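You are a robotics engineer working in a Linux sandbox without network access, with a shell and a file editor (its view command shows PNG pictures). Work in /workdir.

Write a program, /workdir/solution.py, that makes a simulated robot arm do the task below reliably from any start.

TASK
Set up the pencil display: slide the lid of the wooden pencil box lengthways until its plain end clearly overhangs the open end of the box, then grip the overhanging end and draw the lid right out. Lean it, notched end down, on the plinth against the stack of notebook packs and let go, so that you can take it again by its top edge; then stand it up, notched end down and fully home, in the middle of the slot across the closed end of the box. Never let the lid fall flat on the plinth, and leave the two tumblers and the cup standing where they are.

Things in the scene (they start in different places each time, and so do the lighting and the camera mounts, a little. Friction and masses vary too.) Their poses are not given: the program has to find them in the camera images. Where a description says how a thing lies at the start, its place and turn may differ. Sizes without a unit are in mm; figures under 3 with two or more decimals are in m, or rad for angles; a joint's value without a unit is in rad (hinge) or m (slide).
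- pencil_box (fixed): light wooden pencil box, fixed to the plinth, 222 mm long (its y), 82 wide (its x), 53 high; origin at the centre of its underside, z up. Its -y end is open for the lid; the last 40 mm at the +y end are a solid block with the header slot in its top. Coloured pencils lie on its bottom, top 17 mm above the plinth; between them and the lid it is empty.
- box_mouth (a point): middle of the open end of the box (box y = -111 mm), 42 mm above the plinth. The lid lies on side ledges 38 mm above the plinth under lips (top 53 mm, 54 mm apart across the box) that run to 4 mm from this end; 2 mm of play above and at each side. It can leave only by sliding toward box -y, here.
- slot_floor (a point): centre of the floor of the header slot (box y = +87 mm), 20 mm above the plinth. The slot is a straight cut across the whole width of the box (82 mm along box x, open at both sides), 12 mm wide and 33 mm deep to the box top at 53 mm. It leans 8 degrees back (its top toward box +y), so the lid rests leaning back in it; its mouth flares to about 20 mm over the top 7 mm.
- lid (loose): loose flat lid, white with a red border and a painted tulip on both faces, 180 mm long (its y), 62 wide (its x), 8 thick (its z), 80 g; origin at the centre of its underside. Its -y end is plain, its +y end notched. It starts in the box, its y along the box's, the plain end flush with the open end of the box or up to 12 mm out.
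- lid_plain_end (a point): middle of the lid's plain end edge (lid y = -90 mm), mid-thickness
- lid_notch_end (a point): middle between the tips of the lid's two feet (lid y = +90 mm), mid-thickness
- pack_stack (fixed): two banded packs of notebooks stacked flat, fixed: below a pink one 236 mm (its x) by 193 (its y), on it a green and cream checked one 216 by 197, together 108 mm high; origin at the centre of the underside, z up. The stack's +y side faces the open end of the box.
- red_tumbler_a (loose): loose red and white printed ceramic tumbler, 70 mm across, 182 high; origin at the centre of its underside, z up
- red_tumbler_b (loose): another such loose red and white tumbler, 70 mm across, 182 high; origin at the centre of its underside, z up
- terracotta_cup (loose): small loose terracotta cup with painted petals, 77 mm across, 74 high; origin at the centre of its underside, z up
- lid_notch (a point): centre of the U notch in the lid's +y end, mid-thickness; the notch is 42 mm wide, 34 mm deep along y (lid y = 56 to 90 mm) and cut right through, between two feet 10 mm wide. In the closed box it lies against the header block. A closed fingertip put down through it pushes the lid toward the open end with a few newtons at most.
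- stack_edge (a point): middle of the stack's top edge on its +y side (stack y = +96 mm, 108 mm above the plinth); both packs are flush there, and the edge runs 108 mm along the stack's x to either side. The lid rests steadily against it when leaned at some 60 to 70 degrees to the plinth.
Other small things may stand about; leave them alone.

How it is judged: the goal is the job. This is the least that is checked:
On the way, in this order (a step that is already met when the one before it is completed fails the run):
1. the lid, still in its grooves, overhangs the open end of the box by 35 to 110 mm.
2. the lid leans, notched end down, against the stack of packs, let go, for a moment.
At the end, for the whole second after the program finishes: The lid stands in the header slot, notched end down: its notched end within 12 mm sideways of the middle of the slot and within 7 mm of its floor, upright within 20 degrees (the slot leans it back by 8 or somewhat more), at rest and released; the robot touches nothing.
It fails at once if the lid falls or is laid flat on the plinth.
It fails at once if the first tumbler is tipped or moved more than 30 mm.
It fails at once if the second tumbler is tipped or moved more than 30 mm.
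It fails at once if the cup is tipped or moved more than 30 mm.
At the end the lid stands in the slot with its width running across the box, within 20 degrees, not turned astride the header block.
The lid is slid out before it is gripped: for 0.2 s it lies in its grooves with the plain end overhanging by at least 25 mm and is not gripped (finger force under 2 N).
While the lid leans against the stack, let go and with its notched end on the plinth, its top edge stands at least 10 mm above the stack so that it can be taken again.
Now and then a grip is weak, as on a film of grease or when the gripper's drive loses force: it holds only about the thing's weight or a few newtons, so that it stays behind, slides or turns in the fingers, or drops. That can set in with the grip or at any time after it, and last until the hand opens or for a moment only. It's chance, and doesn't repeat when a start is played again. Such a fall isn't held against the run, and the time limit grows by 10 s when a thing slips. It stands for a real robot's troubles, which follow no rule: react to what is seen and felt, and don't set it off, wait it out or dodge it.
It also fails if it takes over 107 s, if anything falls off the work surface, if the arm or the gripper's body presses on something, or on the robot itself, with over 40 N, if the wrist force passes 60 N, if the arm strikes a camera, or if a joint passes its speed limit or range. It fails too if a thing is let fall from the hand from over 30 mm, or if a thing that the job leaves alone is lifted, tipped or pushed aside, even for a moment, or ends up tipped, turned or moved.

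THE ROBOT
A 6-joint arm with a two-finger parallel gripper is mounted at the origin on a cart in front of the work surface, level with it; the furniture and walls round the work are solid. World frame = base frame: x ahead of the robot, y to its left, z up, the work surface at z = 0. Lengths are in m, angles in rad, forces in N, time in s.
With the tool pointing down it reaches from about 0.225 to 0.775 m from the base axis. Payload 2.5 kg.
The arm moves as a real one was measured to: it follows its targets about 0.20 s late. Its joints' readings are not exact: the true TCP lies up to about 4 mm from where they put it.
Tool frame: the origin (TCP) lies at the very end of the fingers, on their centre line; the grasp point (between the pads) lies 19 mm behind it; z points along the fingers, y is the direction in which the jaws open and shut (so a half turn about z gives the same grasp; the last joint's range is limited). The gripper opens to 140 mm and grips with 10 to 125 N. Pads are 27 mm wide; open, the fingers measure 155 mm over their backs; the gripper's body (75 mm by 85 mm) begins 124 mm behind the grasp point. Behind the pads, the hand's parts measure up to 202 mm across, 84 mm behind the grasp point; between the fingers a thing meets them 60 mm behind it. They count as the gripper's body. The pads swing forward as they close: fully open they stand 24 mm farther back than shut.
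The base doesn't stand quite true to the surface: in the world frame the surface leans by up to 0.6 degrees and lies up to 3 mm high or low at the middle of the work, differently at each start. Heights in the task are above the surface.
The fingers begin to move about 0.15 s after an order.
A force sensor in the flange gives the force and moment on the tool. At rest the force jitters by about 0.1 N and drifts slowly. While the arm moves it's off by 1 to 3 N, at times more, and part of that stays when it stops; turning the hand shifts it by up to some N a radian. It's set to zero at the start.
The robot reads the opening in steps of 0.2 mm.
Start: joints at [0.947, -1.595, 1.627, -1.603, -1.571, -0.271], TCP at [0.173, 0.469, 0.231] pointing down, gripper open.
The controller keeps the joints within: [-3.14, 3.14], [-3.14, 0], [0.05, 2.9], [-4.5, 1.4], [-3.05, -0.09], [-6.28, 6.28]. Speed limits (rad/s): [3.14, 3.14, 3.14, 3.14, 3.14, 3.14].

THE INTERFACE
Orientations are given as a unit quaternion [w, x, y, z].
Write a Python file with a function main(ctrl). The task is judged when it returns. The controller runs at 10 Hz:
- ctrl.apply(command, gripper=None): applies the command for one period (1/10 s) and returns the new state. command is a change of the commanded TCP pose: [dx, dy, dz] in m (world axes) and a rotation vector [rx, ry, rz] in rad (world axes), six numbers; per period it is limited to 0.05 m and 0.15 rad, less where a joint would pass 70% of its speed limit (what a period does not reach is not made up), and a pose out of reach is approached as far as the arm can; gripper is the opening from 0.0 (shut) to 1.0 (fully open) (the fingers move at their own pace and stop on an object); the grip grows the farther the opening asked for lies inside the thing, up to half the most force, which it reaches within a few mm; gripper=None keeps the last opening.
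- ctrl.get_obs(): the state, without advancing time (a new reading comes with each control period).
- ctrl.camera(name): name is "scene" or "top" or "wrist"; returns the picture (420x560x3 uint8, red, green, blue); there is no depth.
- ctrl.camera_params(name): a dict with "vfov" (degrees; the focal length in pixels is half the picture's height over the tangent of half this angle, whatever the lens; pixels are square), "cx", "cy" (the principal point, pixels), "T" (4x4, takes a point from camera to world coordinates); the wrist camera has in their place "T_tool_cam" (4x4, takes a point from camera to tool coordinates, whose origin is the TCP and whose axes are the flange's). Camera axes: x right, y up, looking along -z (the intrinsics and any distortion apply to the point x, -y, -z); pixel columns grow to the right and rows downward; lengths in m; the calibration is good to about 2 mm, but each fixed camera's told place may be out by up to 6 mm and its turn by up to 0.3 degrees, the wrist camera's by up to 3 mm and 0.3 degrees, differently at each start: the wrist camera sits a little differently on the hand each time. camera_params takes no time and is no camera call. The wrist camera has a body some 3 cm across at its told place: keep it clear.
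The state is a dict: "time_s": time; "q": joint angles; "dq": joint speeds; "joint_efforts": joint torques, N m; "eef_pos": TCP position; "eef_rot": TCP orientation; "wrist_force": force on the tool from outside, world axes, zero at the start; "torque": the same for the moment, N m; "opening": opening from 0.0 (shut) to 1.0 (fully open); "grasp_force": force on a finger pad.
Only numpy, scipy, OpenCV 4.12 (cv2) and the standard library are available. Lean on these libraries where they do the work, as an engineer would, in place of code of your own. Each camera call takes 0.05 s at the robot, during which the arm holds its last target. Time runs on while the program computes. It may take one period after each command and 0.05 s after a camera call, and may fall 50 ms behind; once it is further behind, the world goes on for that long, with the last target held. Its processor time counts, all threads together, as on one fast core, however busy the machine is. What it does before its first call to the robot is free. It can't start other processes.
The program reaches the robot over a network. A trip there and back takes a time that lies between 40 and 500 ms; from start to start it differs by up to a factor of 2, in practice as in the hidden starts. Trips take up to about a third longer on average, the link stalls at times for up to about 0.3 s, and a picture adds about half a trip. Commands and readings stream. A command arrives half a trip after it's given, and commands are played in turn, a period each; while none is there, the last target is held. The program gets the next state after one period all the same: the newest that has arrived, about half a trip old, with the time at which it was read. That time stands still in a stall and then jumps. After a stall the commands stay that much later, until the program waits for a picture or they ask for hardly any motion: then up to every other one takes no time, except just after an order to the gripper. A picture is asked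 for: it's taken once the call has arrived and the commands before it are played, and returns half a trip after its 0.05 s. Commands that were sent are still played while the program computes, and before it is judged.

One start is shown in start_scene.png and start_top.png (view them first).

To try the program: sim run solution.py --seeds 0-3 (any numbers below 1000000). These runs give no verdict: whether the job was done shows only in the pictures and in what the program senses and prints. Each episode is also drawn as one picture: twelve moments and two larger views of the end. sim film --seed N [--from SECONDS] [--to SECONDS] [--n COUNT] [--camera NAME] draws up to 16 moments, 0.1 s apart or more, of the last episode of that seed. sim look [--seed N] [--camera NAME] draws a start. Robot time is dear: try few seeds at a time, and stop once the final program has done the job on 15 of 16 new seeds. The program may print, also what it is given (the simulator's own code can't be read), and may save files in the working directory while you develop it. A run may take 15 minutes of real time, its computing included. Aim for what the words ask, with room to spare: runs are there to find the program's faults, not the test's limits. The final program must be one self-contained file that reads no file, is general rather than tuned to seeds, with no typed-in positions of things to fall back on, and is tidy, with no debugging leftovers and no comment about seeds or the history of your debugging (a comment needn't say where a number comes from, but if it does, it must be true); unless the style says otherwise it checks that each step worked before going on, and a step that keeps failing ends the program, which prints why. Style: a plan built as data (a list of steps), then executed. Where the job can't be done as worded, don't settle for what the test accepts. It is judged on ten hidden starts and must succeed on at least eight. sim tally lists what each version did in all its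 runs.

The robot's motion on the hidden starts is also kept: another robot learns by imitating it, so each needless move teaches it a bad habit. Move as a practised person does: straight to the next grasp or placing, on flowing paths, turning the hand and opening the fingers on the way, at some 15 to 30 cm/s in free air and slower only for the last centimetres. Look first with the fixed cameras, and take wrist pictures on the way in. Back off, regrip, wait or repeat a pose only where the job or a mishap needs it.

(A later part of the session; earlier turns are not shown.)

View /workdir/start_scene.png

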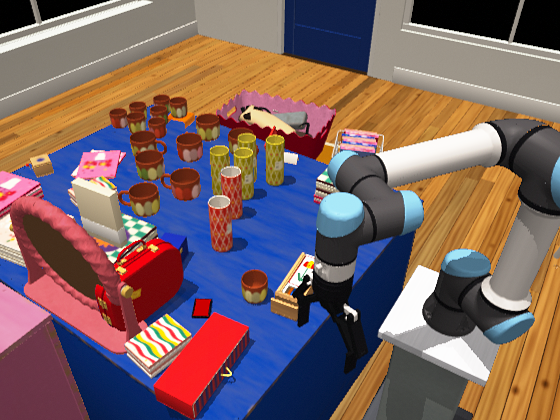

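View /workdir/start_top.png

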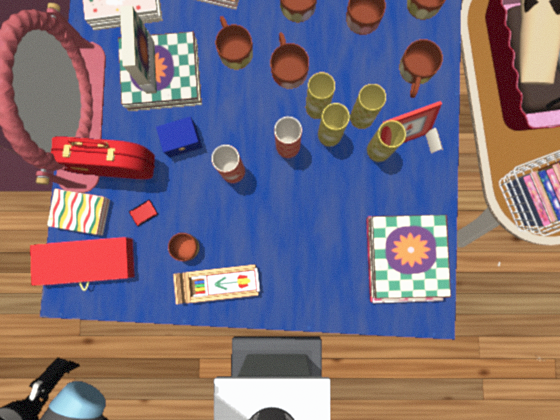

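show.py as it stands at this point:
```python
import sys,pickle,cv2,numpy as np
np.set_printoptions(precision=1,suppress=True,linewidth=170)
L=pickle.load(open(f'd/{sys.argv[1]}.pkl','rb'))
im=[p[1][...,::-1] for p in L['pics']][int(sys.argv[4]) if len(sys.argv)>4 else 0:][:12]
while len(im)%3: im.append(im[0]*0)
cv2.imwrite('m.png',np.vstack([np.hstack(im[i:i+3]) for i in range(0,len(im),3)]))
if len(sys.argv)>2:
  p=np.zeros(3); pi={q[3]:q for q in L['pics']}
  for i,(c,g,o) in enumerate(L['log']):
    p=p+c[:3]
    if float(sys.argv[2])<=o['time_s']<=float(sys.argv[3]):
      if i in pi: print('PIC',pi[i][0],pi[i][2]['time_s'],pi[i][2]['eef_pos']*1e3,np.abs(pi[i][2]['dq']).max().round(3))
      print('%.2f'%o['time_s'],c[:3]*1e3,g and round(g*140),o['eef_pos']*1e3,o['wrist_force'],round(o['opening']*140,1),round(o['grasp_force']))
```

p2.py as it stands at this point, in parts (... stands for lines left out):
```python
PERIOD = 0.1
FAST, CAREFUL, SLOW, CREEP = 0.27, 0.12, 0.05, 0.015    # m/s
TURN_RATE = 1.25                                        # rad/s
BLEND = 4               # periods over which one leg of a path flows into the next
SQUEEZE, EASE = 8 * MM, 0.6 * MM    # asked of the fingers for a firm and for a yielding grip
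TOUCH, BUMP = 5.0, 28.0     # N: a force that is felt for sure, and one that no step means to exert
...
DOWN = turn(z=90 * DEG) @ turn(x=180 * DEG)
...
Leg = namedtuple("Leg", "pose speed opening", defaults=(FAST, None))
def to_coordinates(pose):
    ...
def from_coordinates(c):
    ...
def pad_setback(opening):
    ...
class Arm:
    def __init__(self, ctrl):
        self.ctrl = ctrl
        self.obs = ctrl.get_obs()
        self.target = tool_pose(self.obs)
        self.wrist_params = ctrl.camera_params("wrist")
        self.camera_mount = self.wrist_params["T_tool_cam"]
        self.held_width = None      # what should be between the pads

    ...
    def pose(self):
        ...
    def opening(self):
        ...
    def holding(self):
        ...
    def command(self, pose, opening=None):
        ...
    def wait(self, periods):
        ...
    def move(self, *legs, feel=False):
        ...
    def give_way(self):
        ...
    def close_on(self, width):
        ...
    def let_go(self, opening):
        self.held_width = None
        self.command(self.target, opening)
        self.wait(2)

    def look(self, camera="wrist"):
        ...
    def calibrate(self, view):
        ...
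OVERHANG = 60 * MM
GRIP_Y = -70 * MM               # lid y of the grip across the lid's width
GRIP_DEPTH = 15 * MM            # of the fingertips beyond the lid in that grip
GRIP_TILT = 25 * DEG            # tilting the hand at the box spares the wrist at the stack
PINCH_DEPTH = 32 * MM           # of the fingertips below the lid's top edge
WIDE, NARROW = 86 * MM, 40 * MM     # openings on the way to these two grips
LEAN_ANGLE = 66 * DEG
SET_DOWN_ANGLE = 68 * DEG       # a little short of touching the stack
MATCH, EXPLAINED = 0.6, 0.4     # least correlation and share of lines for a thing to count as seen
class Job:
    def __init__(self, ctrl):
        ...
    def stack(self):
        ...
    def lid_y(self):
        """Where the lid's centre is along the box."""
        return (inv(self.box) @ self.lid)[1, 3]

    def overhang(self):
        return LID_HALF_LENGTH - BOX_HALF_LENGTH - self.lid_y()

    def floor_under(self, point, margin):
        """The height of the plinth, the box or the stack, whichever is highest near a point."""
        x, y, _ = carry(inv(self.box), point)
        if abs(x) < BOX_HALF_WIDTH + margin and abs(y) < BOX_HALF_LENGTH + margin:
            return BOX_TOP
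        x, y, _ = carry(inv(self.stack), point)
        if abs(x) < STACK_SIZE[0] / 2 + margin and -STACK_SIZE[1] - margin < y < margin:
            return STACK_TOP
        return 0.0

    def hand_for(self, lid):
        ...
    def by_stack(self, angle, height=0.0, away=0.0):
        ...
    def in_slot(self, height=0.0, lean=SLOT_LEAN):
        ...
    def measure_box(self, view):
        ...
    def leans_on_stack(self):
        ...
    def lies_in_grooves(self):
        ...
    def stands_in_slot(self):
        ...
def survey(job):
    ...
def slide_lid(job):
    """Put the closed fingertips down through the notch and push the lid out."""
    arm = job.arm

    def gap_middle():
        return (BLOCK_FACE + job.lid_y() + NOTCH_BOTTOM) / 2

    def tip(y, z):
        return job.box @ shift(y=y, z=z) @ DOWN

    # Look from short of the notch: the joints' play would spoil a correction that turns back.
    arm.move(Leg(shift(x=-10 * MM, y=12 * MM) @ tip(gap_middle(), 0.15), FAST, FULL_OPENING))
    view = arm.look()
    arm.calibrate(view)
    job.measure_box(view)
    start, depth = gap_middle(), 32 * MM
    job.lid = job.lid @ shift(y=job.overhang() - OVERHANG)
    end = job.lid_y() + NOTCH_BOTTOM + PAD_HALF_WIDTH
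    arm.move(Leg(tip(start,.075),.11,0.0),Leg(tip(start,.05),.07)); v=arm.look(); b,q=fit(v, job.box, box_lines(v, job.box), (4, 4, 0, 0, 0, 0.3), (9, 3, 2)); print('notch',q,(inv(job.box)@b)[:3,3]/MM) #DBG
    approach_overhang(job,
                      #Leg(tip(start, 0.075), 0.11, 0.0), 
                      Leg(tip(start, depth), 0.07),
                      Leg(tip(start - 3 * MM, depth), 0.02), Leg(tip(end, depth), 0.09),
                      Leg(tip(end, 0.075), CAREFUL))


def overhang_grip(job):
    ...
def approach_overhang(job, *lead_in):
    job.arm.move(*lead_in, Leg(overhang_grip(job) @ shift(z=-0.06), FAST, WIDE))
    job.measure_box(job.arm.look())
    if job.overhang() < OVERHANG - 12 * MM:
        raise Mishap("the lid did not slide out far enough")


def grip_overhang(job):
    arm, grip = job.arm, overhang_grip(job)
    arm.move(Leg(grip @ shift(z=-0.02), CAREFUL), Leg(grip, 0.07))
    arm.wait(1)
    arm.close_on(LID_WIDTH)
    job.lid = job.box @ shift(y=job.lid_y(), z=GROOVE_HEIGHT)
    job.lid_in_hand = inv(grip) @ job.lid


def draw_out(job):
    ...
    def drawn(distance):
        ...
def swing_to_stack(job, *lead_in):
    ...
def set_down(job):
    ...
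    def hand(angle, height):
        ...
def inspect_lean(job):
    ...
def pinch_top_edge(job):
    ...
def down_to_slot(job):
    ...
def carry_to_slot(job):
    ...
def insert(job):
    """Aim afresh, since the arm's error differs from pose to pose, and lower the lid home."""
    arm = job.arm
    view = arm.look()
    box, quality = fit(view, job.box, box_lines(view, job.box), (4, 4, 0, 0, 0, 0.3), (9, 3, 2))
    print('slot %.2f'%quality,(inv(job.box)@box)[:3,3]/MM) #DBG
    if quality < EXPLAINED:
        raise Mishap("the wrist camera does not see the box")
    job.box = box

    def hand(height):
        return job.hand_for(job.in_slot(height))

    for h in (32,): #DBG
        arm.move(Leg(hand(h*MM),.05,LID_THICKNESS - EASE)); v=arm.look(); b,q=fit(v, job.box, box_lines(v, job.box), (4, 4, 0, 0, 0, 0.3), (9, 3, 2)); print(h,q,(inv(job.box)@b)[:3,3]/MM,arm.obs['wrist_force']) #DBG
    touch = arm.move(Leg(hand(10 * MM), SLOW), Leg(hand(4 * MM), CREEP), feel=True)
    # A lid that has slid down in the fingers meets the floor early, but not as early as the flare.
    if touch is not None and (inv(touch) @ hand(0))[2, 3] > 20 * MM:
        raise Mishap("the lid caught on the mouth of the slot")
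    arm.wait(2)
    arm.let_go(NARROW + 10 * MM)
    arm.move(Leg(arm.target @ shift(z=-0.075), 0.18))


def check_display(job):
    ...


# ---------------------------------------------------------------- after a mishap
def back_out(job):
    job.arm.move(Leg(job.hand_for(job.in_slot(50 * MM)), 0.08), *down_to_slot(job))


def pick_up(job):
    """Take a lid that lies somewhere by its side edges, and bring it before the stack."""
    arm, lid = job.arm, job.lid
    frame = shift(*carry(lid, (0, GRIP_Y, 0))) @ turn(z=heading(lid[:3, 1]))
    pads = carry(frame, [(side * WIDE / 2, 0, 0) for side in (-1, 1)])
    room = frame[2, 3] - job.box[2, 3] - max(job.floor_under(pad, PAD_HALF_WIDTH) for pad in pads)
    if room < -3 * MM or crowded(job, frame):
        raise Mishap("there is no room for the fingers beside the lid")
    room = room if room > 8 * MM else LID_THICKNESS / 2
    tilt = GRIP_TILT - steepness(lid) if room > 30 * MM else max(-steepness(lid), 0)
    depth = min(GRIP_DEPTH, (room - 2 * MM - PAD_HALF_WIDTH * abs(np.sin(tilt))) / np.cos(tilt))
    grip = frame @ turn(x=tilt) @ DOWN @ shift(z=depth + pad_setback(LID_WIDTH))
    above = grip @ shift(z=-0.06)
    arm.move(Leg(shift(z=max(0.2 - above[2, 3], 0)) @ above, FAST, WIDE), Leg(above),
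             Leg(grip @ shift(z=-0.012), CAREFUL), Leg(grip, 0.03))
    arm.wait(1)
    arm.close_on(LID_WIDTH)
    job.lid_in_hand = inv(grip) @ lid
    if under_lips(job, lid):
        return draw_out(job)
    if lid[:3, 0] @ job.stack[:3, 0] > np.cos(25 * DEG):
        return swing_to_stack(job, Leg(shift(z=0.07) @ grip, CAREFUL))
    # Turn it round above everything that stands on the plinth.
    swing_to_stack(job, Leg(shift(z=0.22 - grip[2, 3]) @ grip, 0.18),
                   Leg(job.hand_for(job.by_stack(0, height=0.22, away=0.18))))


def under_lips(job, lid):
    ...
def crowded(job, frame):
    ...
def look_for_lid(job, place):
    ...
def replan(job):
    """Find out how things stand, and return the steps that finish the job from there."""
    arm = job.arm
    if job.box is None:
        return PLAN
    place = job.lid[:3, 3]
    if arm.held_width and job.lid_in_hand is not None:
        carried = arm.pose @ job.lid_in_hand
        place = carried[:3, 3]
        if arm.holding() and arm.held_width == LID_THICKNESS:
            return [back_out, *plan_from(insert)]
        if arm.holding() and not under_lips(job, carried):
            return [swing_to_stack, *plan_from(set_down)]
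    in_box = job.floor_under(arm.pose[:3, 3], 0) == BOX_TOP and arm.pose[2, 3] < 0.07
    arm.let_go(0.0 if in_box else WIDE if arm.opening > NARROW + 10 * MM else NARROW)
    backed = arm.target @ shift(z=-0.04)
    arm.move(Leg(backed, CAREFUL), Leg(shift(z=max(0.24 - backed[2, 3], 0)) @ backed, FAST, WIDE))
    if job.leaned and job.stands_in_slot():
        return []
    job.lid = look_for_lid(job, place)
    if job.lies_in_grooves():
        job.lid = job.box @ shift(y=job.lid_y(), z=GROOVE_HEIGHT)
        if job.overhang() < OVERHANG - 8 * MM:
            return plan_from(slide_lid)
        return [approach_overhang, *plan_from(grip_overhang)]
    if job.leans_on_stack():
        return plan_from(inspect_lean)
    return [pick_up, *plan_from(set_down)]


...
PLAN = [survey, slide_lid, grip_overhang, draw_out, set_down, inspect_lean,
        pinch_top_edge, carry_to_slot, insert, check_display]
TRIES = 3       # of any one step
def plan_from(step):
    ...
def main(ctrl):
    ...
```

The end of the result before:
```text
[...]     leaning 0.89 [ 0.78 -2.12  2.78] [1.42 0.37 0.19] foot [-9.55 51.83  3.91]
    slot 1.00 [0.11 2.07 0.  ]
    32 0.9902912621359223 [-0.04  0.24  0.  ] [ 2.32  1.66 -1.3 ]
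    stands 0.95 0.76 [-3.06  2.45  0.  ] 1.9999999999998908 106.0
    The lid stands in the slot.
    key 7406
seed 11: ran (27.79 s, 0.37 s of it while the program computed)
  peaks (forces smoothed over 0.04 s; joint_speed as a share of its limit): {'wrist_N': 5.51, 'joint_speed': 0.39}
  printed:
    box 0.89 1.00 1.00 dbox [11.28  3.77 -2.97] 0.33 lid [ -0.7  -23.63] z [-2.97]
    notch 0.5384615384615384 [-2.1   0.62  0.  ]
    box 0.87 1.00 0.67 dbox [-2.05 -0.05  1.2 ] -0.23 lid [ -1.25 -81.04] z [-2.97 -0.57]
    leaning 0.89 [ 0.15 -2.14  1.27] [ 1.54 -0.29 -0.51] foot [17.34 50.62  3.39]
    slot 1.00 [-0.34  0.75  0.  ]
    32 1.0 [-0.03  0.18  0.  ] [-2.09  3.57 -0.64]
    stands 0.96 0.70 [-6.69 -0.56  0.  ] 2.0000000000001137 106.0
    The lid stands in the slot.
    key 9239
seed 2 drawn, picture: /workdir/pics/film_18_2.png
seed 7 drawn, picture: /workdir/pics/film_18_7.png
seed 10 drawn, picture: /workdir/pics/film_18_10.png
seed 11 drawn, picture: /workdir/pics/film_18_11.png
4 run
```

```bash
cd /workdir; python3 - <<'E'
import re
s=open('p2.py').read()
def rep(a,b):
    global s
    assert s.count(a)==1,a
    s=s.replace(a,b)
s=re.sub(r"    arm.move\(Leg\(tip\(start,.075\).*\n","",s)
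rep("#Leg(tip(start, 0.075), 0.11, 0.0), \n                      Leg(tip(start, depth), 0.07),","Leg(tip(start, 0.075), 0.11, 0.0), Leg(tip(start, depth), 0.07),")
s=re.sub(r"    for h in \(32,\): #DBG\n.*\n","",s)
rep("    arm.let_go(NARROW + 10 * MM)\n","    arm.let_go(NARROW + 10 * MM)\n    job.lid = job.in_slot()\n")
a=s.index("def pick_up"); b=s.index("    arm.close_on(LID_WIDTH)\n    job.lid_in_hand = inv(grip) @ lid")
s=s[:a]+'''def side_grip(job):
    """A grip on the side edges of a lid that lies somewhere, and whether the fingertips must go low."""
    lid = job.lid
    if abs(lid[2, 0]) > np.sin(30 * DEG):
        raise Mishap("the lid stands on its side edge, where it cannot be gripped")
    frame = shift(*carry(lid, (0, GRIP_Y, 0))) @ turn(z=heading(lid[:3, 1]))
    pads = carry(frame, [(side * WIDE / 2, 0, 0) for side in (-1, 1)])
    room = frame[2, 3] - job.box[2, 3] - max(job.floor_under(pad, PAD_HALF_WIDTH) for pad in pads)
    if room < -8 * MM or crowded(job, frame):
        raise Mishap("there is no room for the fingers beside the lid")
    if room > 35 * MM:
        grip = frame @ turn(x=GRIP_TILT - steepness(lid)) @ DOWN
        return grip @ shift(z=GRIP_DEPTH + pad_setback(LID_WIDTH)), False
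    grip = frame @ turn(x=max(-steepness(lid), 0)) @ DOWN
    return grip @ shift(z=np.clip(room + 5 * MM, 10 * MM, GRIP_DEPTH) + pad_setback(WIDE)), True


def pick_up(job):
    """Take the lid from where it lies, and bring it before the stack."""
    arm = job.arm
    above = side_grip(job)[0] @ shift(x=20 * MM, z=-0.09)
    arm.move(Leg(shift(z=max(0.2 - above[2, 3], 0)) @ above, FAST, WIDE), Leg(above))
    lid, score = locate_lid(arm.look(), job.box[2, 3], [job.lid])
    if score < MATCH:
        raise Mishap("the wrist camera has lost sight of the lid")
    print('close',score,lid[:3,3]/MM,steepness(lid)/DEG,lid[2,0]/DEG) #DBG
    job.lid = lid
    grip, low = side_grip(job)
    arm.move(Leg(grip @ shift(z=-0.04), CAREFUL), Leg(grip @ shift(z=-0.014), SLOW))
    touch = arm.move(Leg(grip, 0.005 if low else SLOW), feel=low)
    if low:
        # Leave room for the pads, which swing forward as they close.
        swing = pad_setback(WIDE) - pad_setback(LID_WIDTH)
        grip = (grip if touch is None else touch) @ shift(z=-swing - 2 * MM)
        print('touch',touch is not None,(inv(grip)@lid)[:3,3]/MM) #DBG
        arm.move(Leg(grip, SLOW))
    arm.wait(1)
'''+s[b:]
rep('''    arm.move(Leg(backed, CAREFUL), Leg(shift(z=max(0.24 - backed[2, 3], 0)) @ backed, FAST, WIDE))
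    if job.leaned and job.stands_in_slot():
        return []
    job.lid = look_for_lid(job, place)
    if job.lies_in_grooves():
        job.lid = job.box @ shift(y=job.lid_y(), z=GROOVE_HEIGHT)
        if job.overhang() < OVERHANG - 8 * MM:
            return plan_from(slide_lid)
        return [approach_overhang, *plan_from(grip_overhang)]
''','''    arm.move(Leg(backed, CAREFUL))
    lid, score = locate_lid(arm.look(), job.box[2, 3])
    if score > MATCH:
        job.lid, place = lid, lid[:3, 3]
    if not (score > MATCH and job.lies_in_grooves() and job.slid_out()):
        arm.move(Leg(shift(z=max(0.24 - backed[2, 3], 0)) @ backed, FAST, WIDE))
        if job.leaned and job.stands_in_slot():
            return []
        job.lid = look_for_lid(job, place)
    if job.lies_in_grooves():
        job.lid = job.box @ shift(y=job.lid_y(), z=GROOVE_HEIGHT)
        return [approach_overhang, *plan_from(grip_overhang)] if job.slid_out() else plan_from(slide_lid)
''')
rep("    if job.overhang() < OVERHANG - 12 * MM:","    if not job.slid_out():")
rep('''    def floor_under''','''    def slid_out(self):
        return self.overhang() > OVERHANG - 10 * MM

    def floor_under''')
rep("""        self.held_width = None
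        self.command(self.target, opening)""","""        self.held_width = None
        self.command(self.target, opening)""")
open('p2.py','w').write(s)
E
cat > hook.py <<'E'
import sys
CASES={}
def HOOK(L,c,g):
    S=L.setdefault('hook',{'n':{},'left':0,'g':None,'done':False})
    key='%04d'%(int(L['params']['top']['T'][0,3]*1e7)%10000)
    if key not in CASES: return c,g
    name,tick,dur,op=CASES[key]
    f=sys._getframe(); names=[]
    while f: names.append(f.f_code.co_name); f=f.f_back
    if g is not None: S['g']=g
    if name in names and not S['done']:
        S['n'][name]=S['n'].get(name,0)+1
        if S['n'][name]==tick: S['left']=dur+1; S['done']=True; print('INJECT',CASES[key])
    if S['left']:
        S['left']-=1
        if S['left']: return c,op/140
        return c,S['g']
    return c,g
E
(cat p1.py p2.py wrap.py hook.py; echo "CASES={'5796':('draw_out',1,8,63),'6051':('draw_out',19,5,63),'7406':('carry_to_slot',1,6,9.3),'9239':('carry_to_slot',12,4,9.3)}") > dev.py; sim run dev.py --seeds 2,7,10,11 | grep -v -e 'cal ' -e retake
```

```text
seed 2: ran (34.4 s, 0.38 s of it while the program computed)
  peaks (forces smoothed over 0.04 s; joint_speed as a share of its limit): {'wrist_N': 8.55, 'joint_speed': 0.39}
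  printed:
    box 0.92 1.00 1.00 dbox [-0.54 -4.21 -2.21] 0.31 lid [  0.21 -26.98] z [-2.21]
    box 0.86 1.00 0.66 dbox [-3.47  0.    3.24] -0.07 lid [  0.21 -82.57] z [-2.21  4.26]
    INJECT ('draw_out', 1, 8, 63)
    draw_out at 9.8 s: the lid slipped out of the fingers
    lookout 0.9360375 (array([593.63, 127.81,  46.42]), np.float64(0.6893586397225948), np.float64(-9.182200827077688))
    box 0.87 1.00 0.67 dbox [0.4  0.   0.39] -0.04 lid [  0.34 -80.74] z [-2.21  4.26  2.21]
    held 0.94 0.99 [ 0.15 -1.5   1.17] [-0.86 -0.06  0.04]
    leaning 0.90 [ 0.19 -0.31  4.03] [ 0.66  0.15 -0.28] foot [24.97 52.6   2.31]
    slot 1.00 [-0.48  1.68  0.  ]
    stands 0.98 0.73 [-8.58 14.49  0.  ] 1.1000074793320548e-13 106.0
    The lid stands in the slot.
    key 5796
seed 7: ran (37.72 s, 0.59 s of it while the program computed)
  peaks (forces smoothed over 0.04 s; joint_speed as a share of its limit): {'wrist_N': 25.77, 'joint_speed': 0.41}
  printed:
    box 0.93 1.00 1.00 dbox [0.69 0.08 0.51] 0.17 lid [ -0.48 -25.26] z [0.51]
    box 0.86 1.00 0.64 dbox [-0.75 -0.    2.27] -0.12 lid [  0.01 -82.72] z [0.51 5.06]
    INJECT ('draw_out', 19, 5, 63)
    held 0.14 0.33 [  1.18 -46.47 -74.02] [-70.24   0.26  -0.06]
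    set_down at 11.7 s: the wrist camera does not see the lid in the fingers
    lookout 0.9098451 (array([ 517.6 , -133.79,   12.  ]), np.float64(-4.767821113597157), np.float64(-6.465046504167869))
    close 0.89708316 [ 516.26 -137.89    5.27] -2.840469430743378 -2.0781933807134645
    touch True [69.87 -0.13 -0.23]
    held 0.94 1.00 [-0.33 -0.38  0.87] [-0.9  -0.74  0.22]
    leaning 0.88 [ 0.69 -0.49  0.56] [ 1.52 -0.31 -0.36] foot [-17.88  50.6    1.58]
    slot 1.00 [-0.22  1.21  0.  ]
    stands 0.93 0.81 [-10.01   4.63   0.  ] -5.695965113502615e-16 106.0
    The lid stands in the slot.
    key 6051
seed 10: ran (63.11 s, 0.97 s of it while the program computed)
  peaks (forces smoothed over 0.04 s; joint_speed as a share of its limit): {'wrist_N': 33.72, 'joint_speed': 0.39}
  printed:
    box 0.90 1.00 1.00 dbox [ 5.14 -3.68  0.33] 0.40 lid [ -0.04 -32.94] z [0.33]
    box 0.91 1.00 0.66 dbox [-4.4  -0.    2.76] -0.02 lid [ -0.13 -84.53] z [0.33 5.84]
    held 0.91 1.00 [0.11 3.47 1.33] [-0.91  0.19  0.04]
    leaning 0.89 [ 0.75 -1.39  3.15] [0.94 0.54 0.17] foot [-9.54 51.77  3.1 ]
    INJECT ('carry_to_slot', 1, 6, 9.3)
    carry_to_slot at 19.7 s: the lid slipped out of the fingers
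    stands 1.00 0.11 [-2.72  6.74  0.  ] 9.999999999999897 98.0
    lookout 0.8776609 (array([ 560.56, -113.44,   33.33]), np.float64(-24.35940151865002), np.float64(177.36874972509065))
    close 0.8685051 [ 560.21 -117.52    6.56] 1.9014527252861542 -0.47599208171150115
    touch True [69.93  0.11 -3.59]
    pick_up at 32.2 s: the hand bumped into something
    stands 1.00 0.11 [-2.99  7.44  0.  ] 10.000000000000009 98.0
    lookout 0.82109666 (array([ 563.  , -110.16,   50.54]), np.float64(-31.032491966139315), np.float64(177.50333231195788))
    close 0.8792339 [ 560.   -117.12    6.11] 1.739629885164427 -0.06140760691917547
    touch True [69.98  0.08 -3.18]
    pick_up at 46.6 s: the hand bumped into something
    stands 1.00 0.11 [-2.99  7.41  0.  ] 9.999999999999897 98.0
    lookout 0.86954385 (array([ 561.65, -112.24,   33.64]), np.float64(-24.481512610657017), np.float64(176.29401169130193))
    close 0.87087166 [ 560.22 -117.57    5.83] 1.9121447189755365 -0.22670001899211292
    touch True [69.95  0.07 -2.93]
    pick_up at 61.6 s: the hand bumped into something
    Giving up: pick_up failed 3 times.
    key 7406
seed 11: ran (32.22 s, 0.92 s of it while the program computed)
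  peaks (forces smoothed over 0.04 s; joint_speed as a share of its limit): {'wrist_N': 6.14, 'joint_speed': 0.44}
  printed:
    box 0.89 1.00 1.00 dbox [11.35  3.76 -2.99] 0.33 lid [ -0.72 -23.61] z [-2.99]
    box 0.87 1.00 0.67 dbox [-2.13 -0.04  1.9 ] -0.20 lid [ -1.25 -83.26] z [-2.99  0.82]
    held 0.91 0.99 [-0.73  3.82  0.46] [-1.32 -0.26  0.67]
    leaning 0.90 [-1.59 -1.86  1.96] [ 1.91 -0.41 -0.39] foot [15.42 51.9   3.64]
    INJECT ('carry_to_slot', 12, 4, 9.3)
    carry_to_slot at 19.8 s: the lid slipped out of the fingers
    stands 1.00 -0.00 [-7.18  0.37  0.  ] 10.000000000000119 92.0
    lookout 0.8481468 (array([591.4 ,  97.23,   8.56]), np.float64(-6.383293399256918), np.float64(170.05303770493242))
    pick_up at 24.1 s: there is no room for the fingers beside the lid
    stands 1.00 -0.00 [-7.17  0.34  0.  ] 10.000000000000009 92.0
    lookout 0.8545912 (array([593.12,  98.14,   9.64]), np.float64(-6.65221345630121), np.float64(169.3317269273317))
    pick_up at 27.4 s: there is no room for the fingers beside the lid
    stands 1.00 -0.00 [-7.17  0.33  0.  ] 10.000000000000009 92.0
    lookout 0.8659908 (array([593.04,  97.67,  11.23]), np.float64(-5.9824570624211), np.float64(169.28844989042656))
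    pick_up at 30.8 s: there is no room for the fingers beside the lid
    Giving up: pick_up failed 3 times.
    key 9239
seed 2 drawn, picture: /workdir/pics/film_22_2.png
seed 7 drawn, picture: /workdir/pics/film_22_7.png
seed 10 drawn, picture: /workdir/pics/film_22_10.png
seed 11 drawn, picture: /workdir/pics/film_22_11.png
4 run
```

```bash
cd /workdir; python3 show.py 9239 0 0 5; cp m.png m2.png; python3 show.py 7406 29 32.5 5
```

View /workdir/m.png

View /workdir/pics/film_22_11.png

```text
29.04 [ 0.2 -1.2 -8.5] None [564.  -40.6  64.3] [ 5.3 -0.3 -0.2] 86.0 0
29.13 [ 0.1 -0.6 -6.9] None [563.9 -42.5  55.7] [ 5.9 -0.8 -0.1] 86.0 0
29.15 [ 0.  -0.1 -5.2] None [563.9 -42.8  54. ] [ 5.2 -0.4  0.2] 86.0 0
29.33 [ 0.  0. -5.] None [564.5 -46.1  37.1] [ 4.5 -1.1 -0.2] 86.0 0
29.44 [ 0.   0.  -4.1] None [564.9 -47.3  29.2] [ 5.1 -0.8 -0.8] 86.0 0
29.53 [ 0.   0.  -2.9] None [565.2 -47.7  24.1] [ 5.4 -0.9 -0.2] 86.0 0
29.63 [ 0.   0.  -1.6] None [565.4 -47.8  18.9] [ 4.7 -0.9 -0.1] 86.0 0
29.73 [ 0.   0.  -0.4] None [565.4 -47.8  14.2] [ 5.  -0.8 -0.3] 86.0 0
29.84 [ 0.   0.  -0.1] None [565.4 -47.8   9.9] [ 4.8 -0.5  0. ] 86.0 0
29.93 [ 0.   0.  -0.3] None [565.4 -47.8   7.3] [ 5.  -0.4  0.2] 86.0 0
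30.02 [ 0.   0.  -0.4] None [565.4 -47.7   5.7] [ 4.9 -0.6  0.5] 86.0 0
30.09 [ 0.   0.  -0.5] None [565.4 -47.7   5. ] [ 4.8 -0.5 -0.1] 86.0 0
30.24 [ 0.   0.  -0.5] None [565.5 -47.7   4.3] [ 5.3 -0.7  0.1] 86.0 0
30.32 [ 0.   0.  -0.5] None [565.5 -47.8   4. ] [ 5.2 -0.5  0.4] 86.0 0
30.44 [ 0.   0.  -0.5] None [565.5 -47.8   3.5] [ 4.8 -0.5  0.1] 86.0 0
30.52 [ 0.   0.  -0.5] None [565.5 -47.7   3.2] [ 5.1 -0.3  0.4] 86.0 0
30.64 [ 0.   0.  -0.5] None [565.5 -47.8   2.5] [ 4.9 -0.5  0.2] 86.0 0
30.73 [ 0.   0.  -0.5] None [565.5 -47.8   2.1] [ 4.8 -0.5  0.6] 86.0 0
30.81 [ 0.   0.  -0.5] None [565.5 -47.7   1.7] [ 4.9 -0.6  0.3] 86.0 0
30.94 [ 0.   0.  -0.5] None [565.4 -47.7   1. ] [ 5.  -0.4  0.3] 86.0 0
31.04 [ 0.   0.  -0.5] None [565.5 -47.7   0.6] [ 5.3 -0.3  0.6] 86.0 0
31.14 [ 0.   0.  -0.5] None [565.4 -47.8   0.1] [ 5.  -0.3  0.5] 86.0 0
31.23 [ 0.   0.  -0.5] None [565.5 -47.8  -0.4] [ 4.8 -0.2  0.3] 86.0 0
31.34 [ 0.   0.  -0.5] None [565.5 -47.8  -0.9] [ 5.  -0.4  0.4] 86.0 0
31.44 [ 0.   0.  -0.5] None [565.5 -47.7  -1.4] [ 5.1 -0.5  0.2] 86.0 0
31.53 [ 0.   0.  -0.5] None [565.4 -47.8  -1.9] [ 4.9 -0.6 -0. ] 86.0 0
31.63 [ 0.   0.  -0.5] None [565.5 -47.8  -2.4] [ 4.7 -0.4  0. ] 86.0 0
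31.74 [ 0.   0.  -0.5] None [565.4 -47.7  -3. ] [ 4.9 -0.3  0.4] 86.0 0
31.84 [ 0.   0.  -0.5] None [565.6 -47.8  -3.2] [1.6 0.5 9.2] 86.0 5
31.89 [ 0.1 -0.   2.3] None [565.6 -47.8  -3.3] [-0.3  1.1 13.6] 86.0 7
32.04 [-0.   0.   1.2] None [565.6 -47.8  -3.4] [-5.2  2.7 26.7] 86.0 13
32.14 [-0.   0.   1.5] None [565.7 -47.8  -3.4] [-7.1  3.2 32.1] 86.2 16
32.23 [ 0.1 -0.  -3. ] None [565.6 -47.8  -3.3] [-1.6  1.7 15.4] 86.0 8
32.32 [0. 0. 0.] 86 [565.6 -47.8  -3. ] [ 5.3 -0.6 -0. ] 86.0 0
32.43 [0. 0. 0.] None [565.6 -47.8  -1.9] [ 5.  -0.7  0. ] 86.0 0
```

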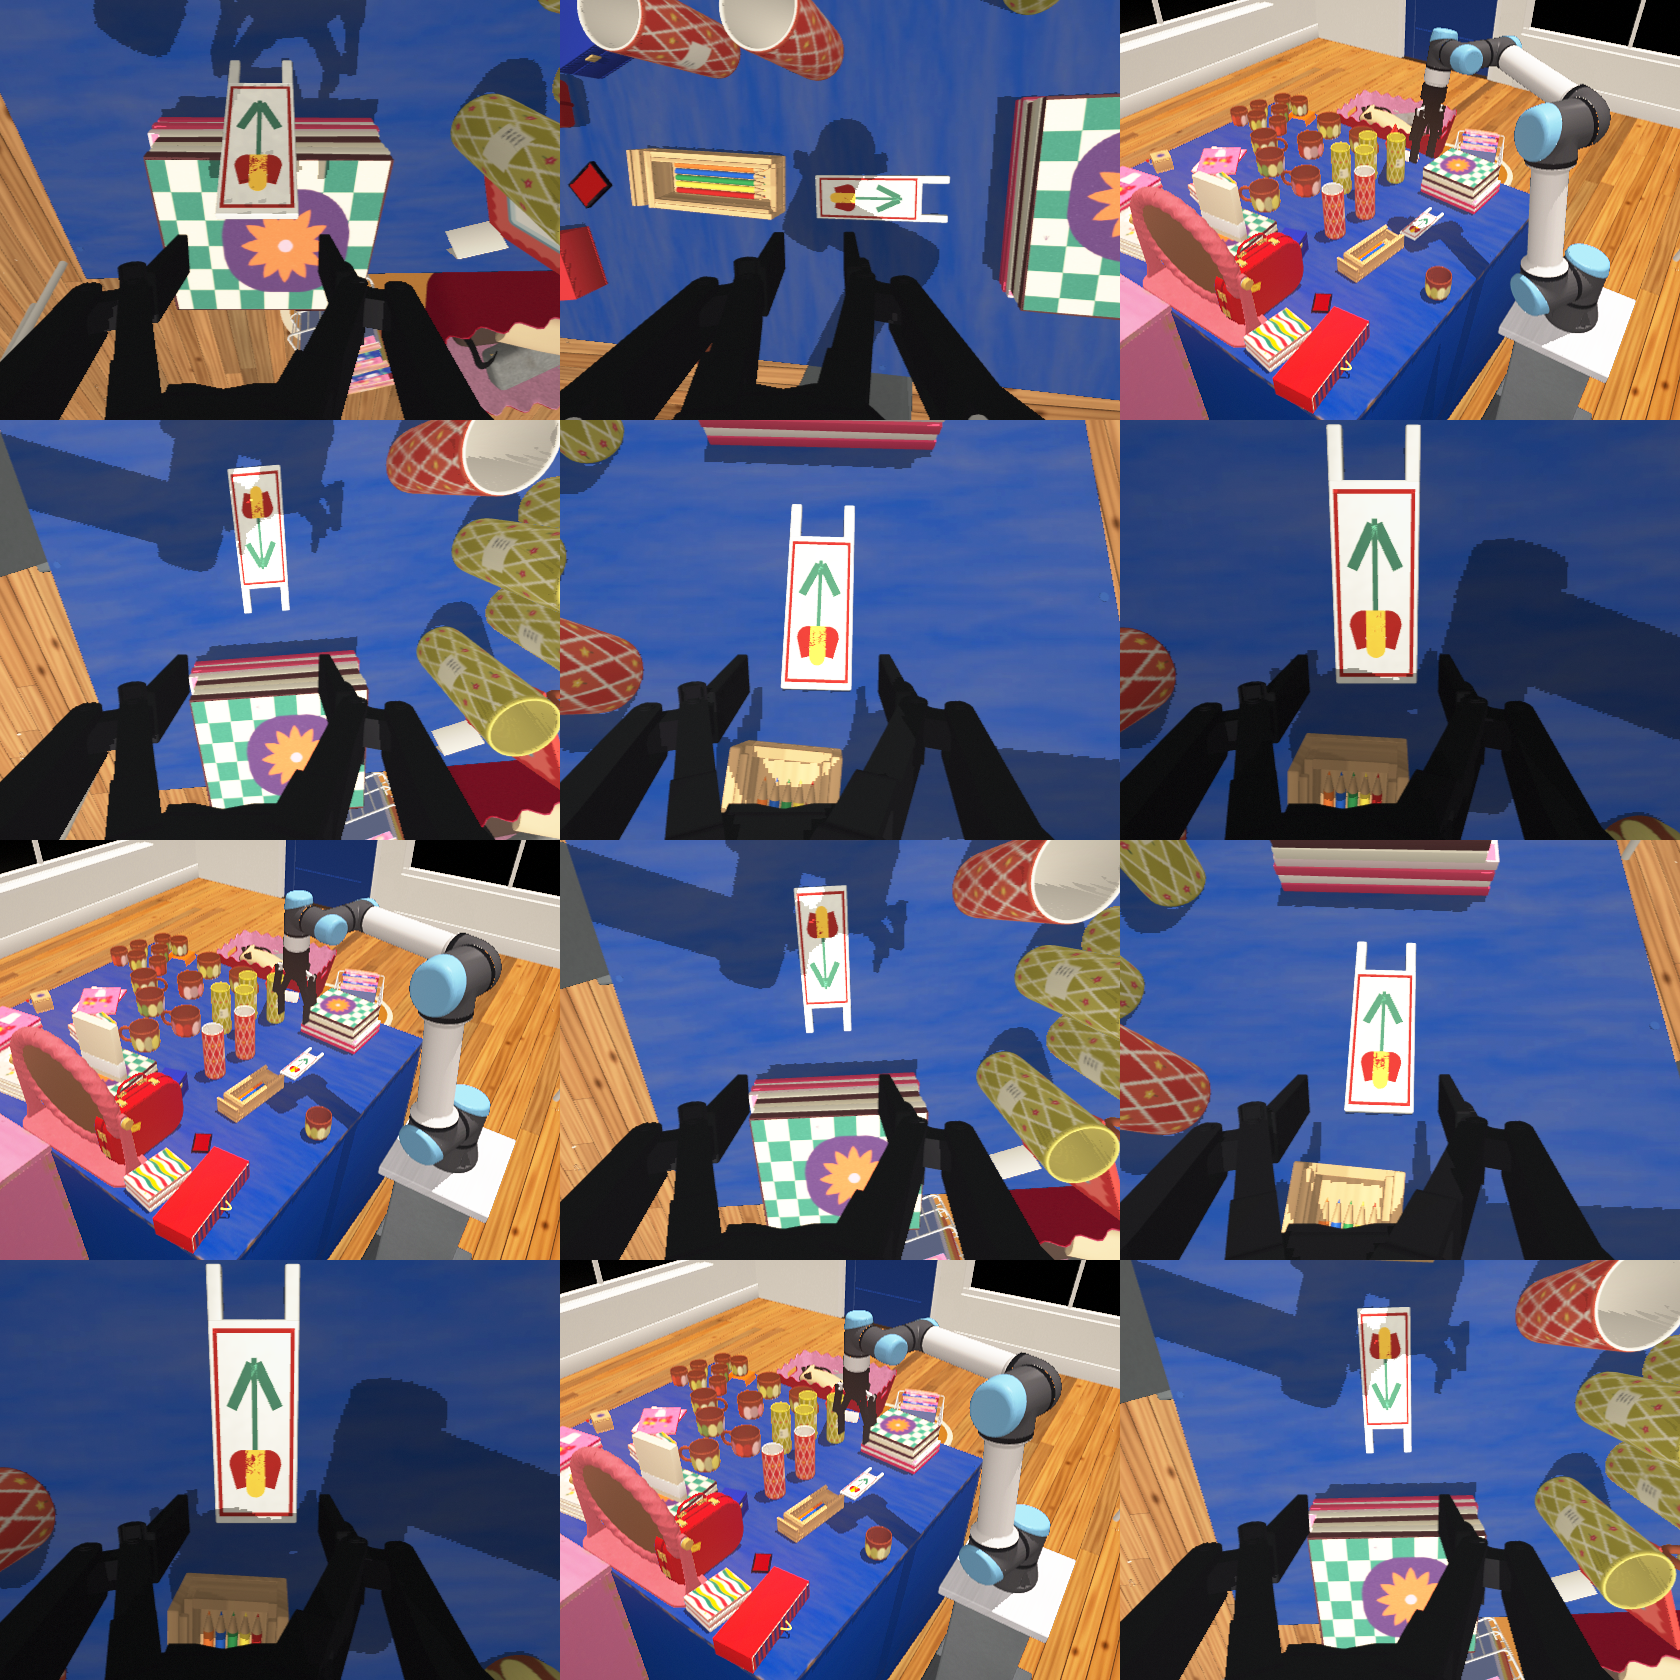

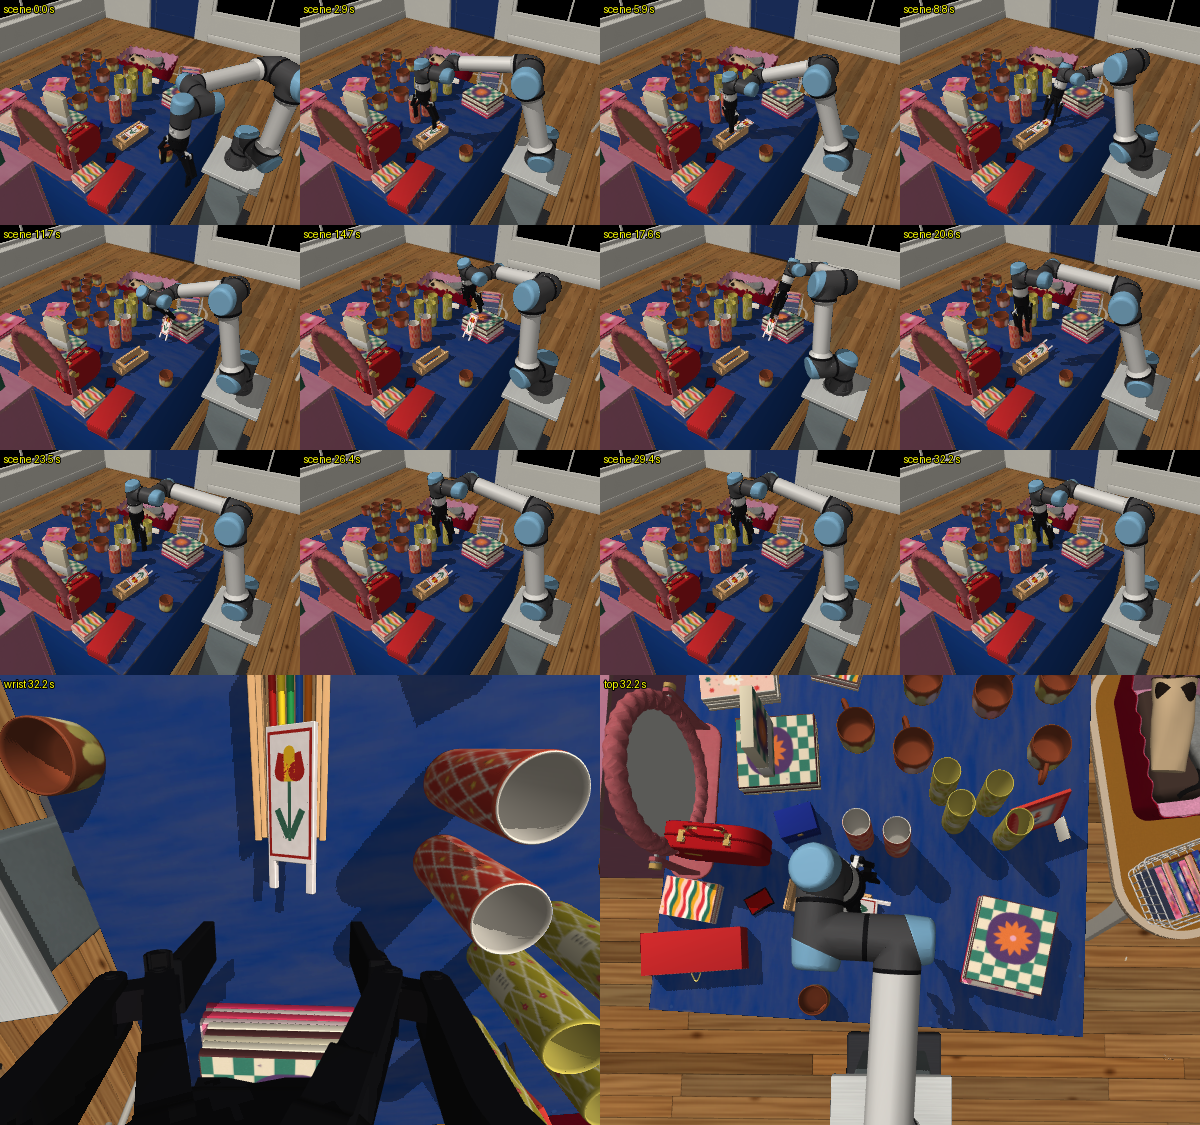

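```bash
cd /workdir; cat > t6.py <<'E'
exec(open('an.py').read())
def fl(op):
    lines=[]
    for side in (-1,1):
        inner,outer=side*op/2,side*(op/2+PAD_THICKNESS); x,tip=PAD_HALF_WIDTH,-pad_setback(op)
        edges=[((x,inner+side*2*MM,tip),(x,outer-side*2*MM,tip)),((x-2*MM,inner,tip),(2*MM-x,inner,tip)),((-x,inner,tip-4*MM),(-x,inner,tip-35*MM)),((x,outer,tip-4*MM),(x,outer,tip-35*MM))]
        lines+=[Line(*e,"dark",inside=(0,inner,tip-20*MM)) for e in edges]
    return lines
for key in ('7406','6051','9239'):
  L,V,j=load(key)
  for v in V:
    op=v.obs['opening']*.14
    if v.name=='wrist':
        if 0.03<op<.1 and abs(op-.06)>.005:
            f,q=fit(v,v.tool,fl(op),(0,1,5,0,0,0)); print(key,round(op*1e3),'setback',round((pad_setback(op)-(inv(v.tool)@f)[2,3])*1e3,1),round(pad_setback(op)*1e3,1),round(q,2),end=' | ')
        rests=[(h,0) for h in (.004,.042,.057,.112)]
        out=[]
        for rs in (rests[:1],[(.004+.09*abs(np.sin(a*DEG)),a*DEG) for a in (-36,-24,-12)],[(.004+.09*abs(np.sin(a*DEG)),a*DEG) for a in (12,24,36)]):
            lid,s=best_match(v,tulip_guesses(v,rs))
            if lid is None: continue
            lid,s=best_match(v,[lid@shift(x*MM,y*MM)@turn(y=r*DEG,z=w*DEG) for x,y,r,w in product((-2,0,2),range(-8,9,2),(-35,0,35),(-3,0,3))])
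            for _ in range(2): lid,q=fit(v,lid,lid_lines(True),(10,10,30,20,20,5),(6,3))
            out.append('%.2f %.2f z%.0f p%.0f r%.0f'%(best_match(v,[lid])[1],q,lid[2,3]*1e3,steepness(lid)/DEG,np.arcsin(lid[2,0])/DEG))
        print(round(v.tool[2,3],2),out)
E
python3 t6.py
```

```text
0.15 ['0.90 1.00 z47 p-1 r-1', '0.19 0.71 z47 p-5 r1', '0.90 1.00 z47 p-1 r-1']
7406 86 setback 7.2 7.8 1.0 | 0.08 ['0.86 1.00 z48 p0 r-0', '0.86 1.00 z48 p0 r-0', '0.86 1.00 z48 p0 r-0']
0.16 ['0.38 0.20 z19 p-8 r2', '0.28 0.13 z32 p29 r34']
0.16 ['0.33 0.19 z1 p4 r33', '0.28 0.16 z38 p-30 r33', '0.50 0.24 z54 p29 r-5']
7406 86 setback 7.7 7.8 1.0 | 0.2 ['0.40 0.59 z91 p-15 r-18', '0.32 0.64 z81 p-11 r5', '0.53 0.51 z80 p0 r-14']
7406 40 setback 1.7 1.3 1.0 | 0.26 ['0.95 1.00 z9 p-2 r2', '0.95 1.00 z10 p-2 r2', '0.95 1.00 z9 p-2 r2']
7406 86 setback 7.2 7.8 0.98 | 0.25 ['0.92 1.00 z8 p3 r2', '0.92 1.00 z8 p3 r2', '0.92 1.00 z8 p3 r2']
7406 86 setback 7.3 7.8 1.0 | 0.08 ['0.87 1.00 z7 p2 r-0', '0.87 1.00 z7 p2 r-0', '0.87 1.00 z7 p2 r-1']
7406 86 setback 7.2 7.8 1.0 | 0.04 ['0.86 1.00 z9 p-2 r-1', '0.86 1.00 z9 p-2 r-1', '0.86 1.00 z9 p-2 r-1']
7406 86 setback 7.3 7.8 0.98 | 0.25 ['0.92 1.00 z8 p3 r1', '0.92 1.00 z8 p3 r1', '0.92 1.00 z8 p3 r1']
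7406 86 setback 7.3 7.8 1.0 | 0.09 ['0.88 1.00 z6 p2 r-0', '0.88 1.00 z6 p2 r-0', '0.88 1.00 z6 p2 r-0']
7406 86 setback 7.3 7.8 1.0 | 0.04 ['0.86 1.00 z9 p-2 r-1', '0.86 1.00 z9 p-2 r-1', '0.86 1.00 z9 p-2 r-1']
7406 86 setback 7.4 7.8 1.0 | 0.25 ['0.92 1.00 z8 p3 r2', '0.92 1.00 z8 p3 r2', '0.92 1.00 z8 p3 r2']
7406 86 setback 7.3 7.8 1.0 | 0.25 ['0.91 1.00 z8 p3 r1', '0.91 1.00 z8 p3 r1', '0.91 1.00 z8 p3 r1']
7406 86 setback 7.3 7.8 1.0 | 0.08 ['0.87 1.00 z6 p2 r-0', '0.87 1.00 z6 p2 r-0', '0.87 1.00 z6 p2 r-0']
0.15 ['0.89 1.00 z47 p-2 r1', '0.14 0.66 z47 p-2 r2', '0.89 1.00 z47 p-2 r1']
0.15 ['0.90 1.00 z48 p-2 r1', '0.09 0.68 z47 p-1 r-0', '0.90 1.00 z48 p-2 r1']
6051 86 setback 7.3 7.8 1.0 | 0.08 ['0.86 1.00 z47 p0 r1', '0.86 1.00 z47 p0 r1', '0.86 1.00 z47 p0 r1']
6051 54 setback 2.5 2.7 1.0 | 0.16 ['0.93 0.72 z8 p-1 r1', '0.93 0.72 z8 p-1 r1', '0.49 0.26 z49 p60 r-12']
6051 86 setback 7.6 7.8 1.0 | 0.19 ['0.94 0.76 z9 p-2 r1', '0.94 0.76 z9 p-2 r1', '0.35 0.19 z41 p26 r-27']
6051 86 setback 7.4 7.8 1.0 | 0.25 ['0.91 1.00 z10 p-4 r-0', '0.91 1.00 z10 p-4 r-0', '0.91 1.00 z10 p-4 r-0']
6051 86 setback 7.2 7.8 0.98 | 0.08 ['0.90 1.00 z6 p-3 r-0', '0.90 1.00 z6 p-3 r-0', '0.71 0.81 z21 p-0 r-20']
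0.18 ['0.37 0.27 z51 p-37 r23']
6051 86 setback 8.0 7.8 1.0 | 0.2 ['0.60 0.49 z86 p-24 r5', '0.60 0.49 z86 p-24 r5', '0.51 0.32 z62 p-21 r2']
0.22 ['0.13 0.15 z10 p2 r40', '0.15 0.22 z35 p-15 r42', '0.05 0.13 z23 p18 r34']
0.15 ['0.90 1.00 z42 p-1 r1', '0.06 0.59 z43 p-0 r7', '0.90 1.00 z42 p-1 r1']
9239 86 setback 7.3 7.8 1.0 | 0.08 ['0.88 1.00 z43 p1 r1', '0.88 1.00 z43 p1 r1', '0.88 1.00 z43 p1 r1']
0.16 ['0.49 0.21 z82 p23 r26']
9239 86 setback 7.2 7.8 1.0 | 0.19 ['0.10 0.48 z65 p11 r-8', '0.07 0.56 z68 p10 r5', '0.46 0.39 z72 p-8 r-5']
9239 40 setback 1.5 1.3 1.0 | 0.28 ['0.92 0.82 z25 p-8 r-27', '0.94 1.00 z52 p-9 r-31', '0.94 1.00 z51 p-8 r-31']
9239 86 setback 7.2 7.8 1.0 | 0.25 ['0.88 0.77 z44 p-5 r33', '0.88 0.76 z44 p-6 r33', '0.88 0.75 z44 p-4 r33']
9239 86 setback 7.2 7.8 1.0 | 0.29 ['0.90 0.82 z44 p-3 r33', '0.91 1.00 z51 p-8 r-31', '0.90 0.83 z45 p-2 r33']
9239 86 setback 7.2 7.8 1.0 | 0.25 ['0.88 0.76 z41 p-6 r32', '0.88 0.76 z45 p-8 r33', '0.89 0.76 z42 p-5 r33']
9239 86 setback 7.2 7.8 1.0 | 0.29 ['0.89 0.79 z44 p-6 r32', '0.89 0.79 z47 p-9 r33', '0.90 0.79 z45 p-4 r33']
9239 86 setback 7.3 7.8 1.0 | 0.25 ['0.88 0.76 z41 p-6 r32', '0.88 0.76 z45 p-8 r33', '0.88 0.76 z42 p-5 r33']
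```

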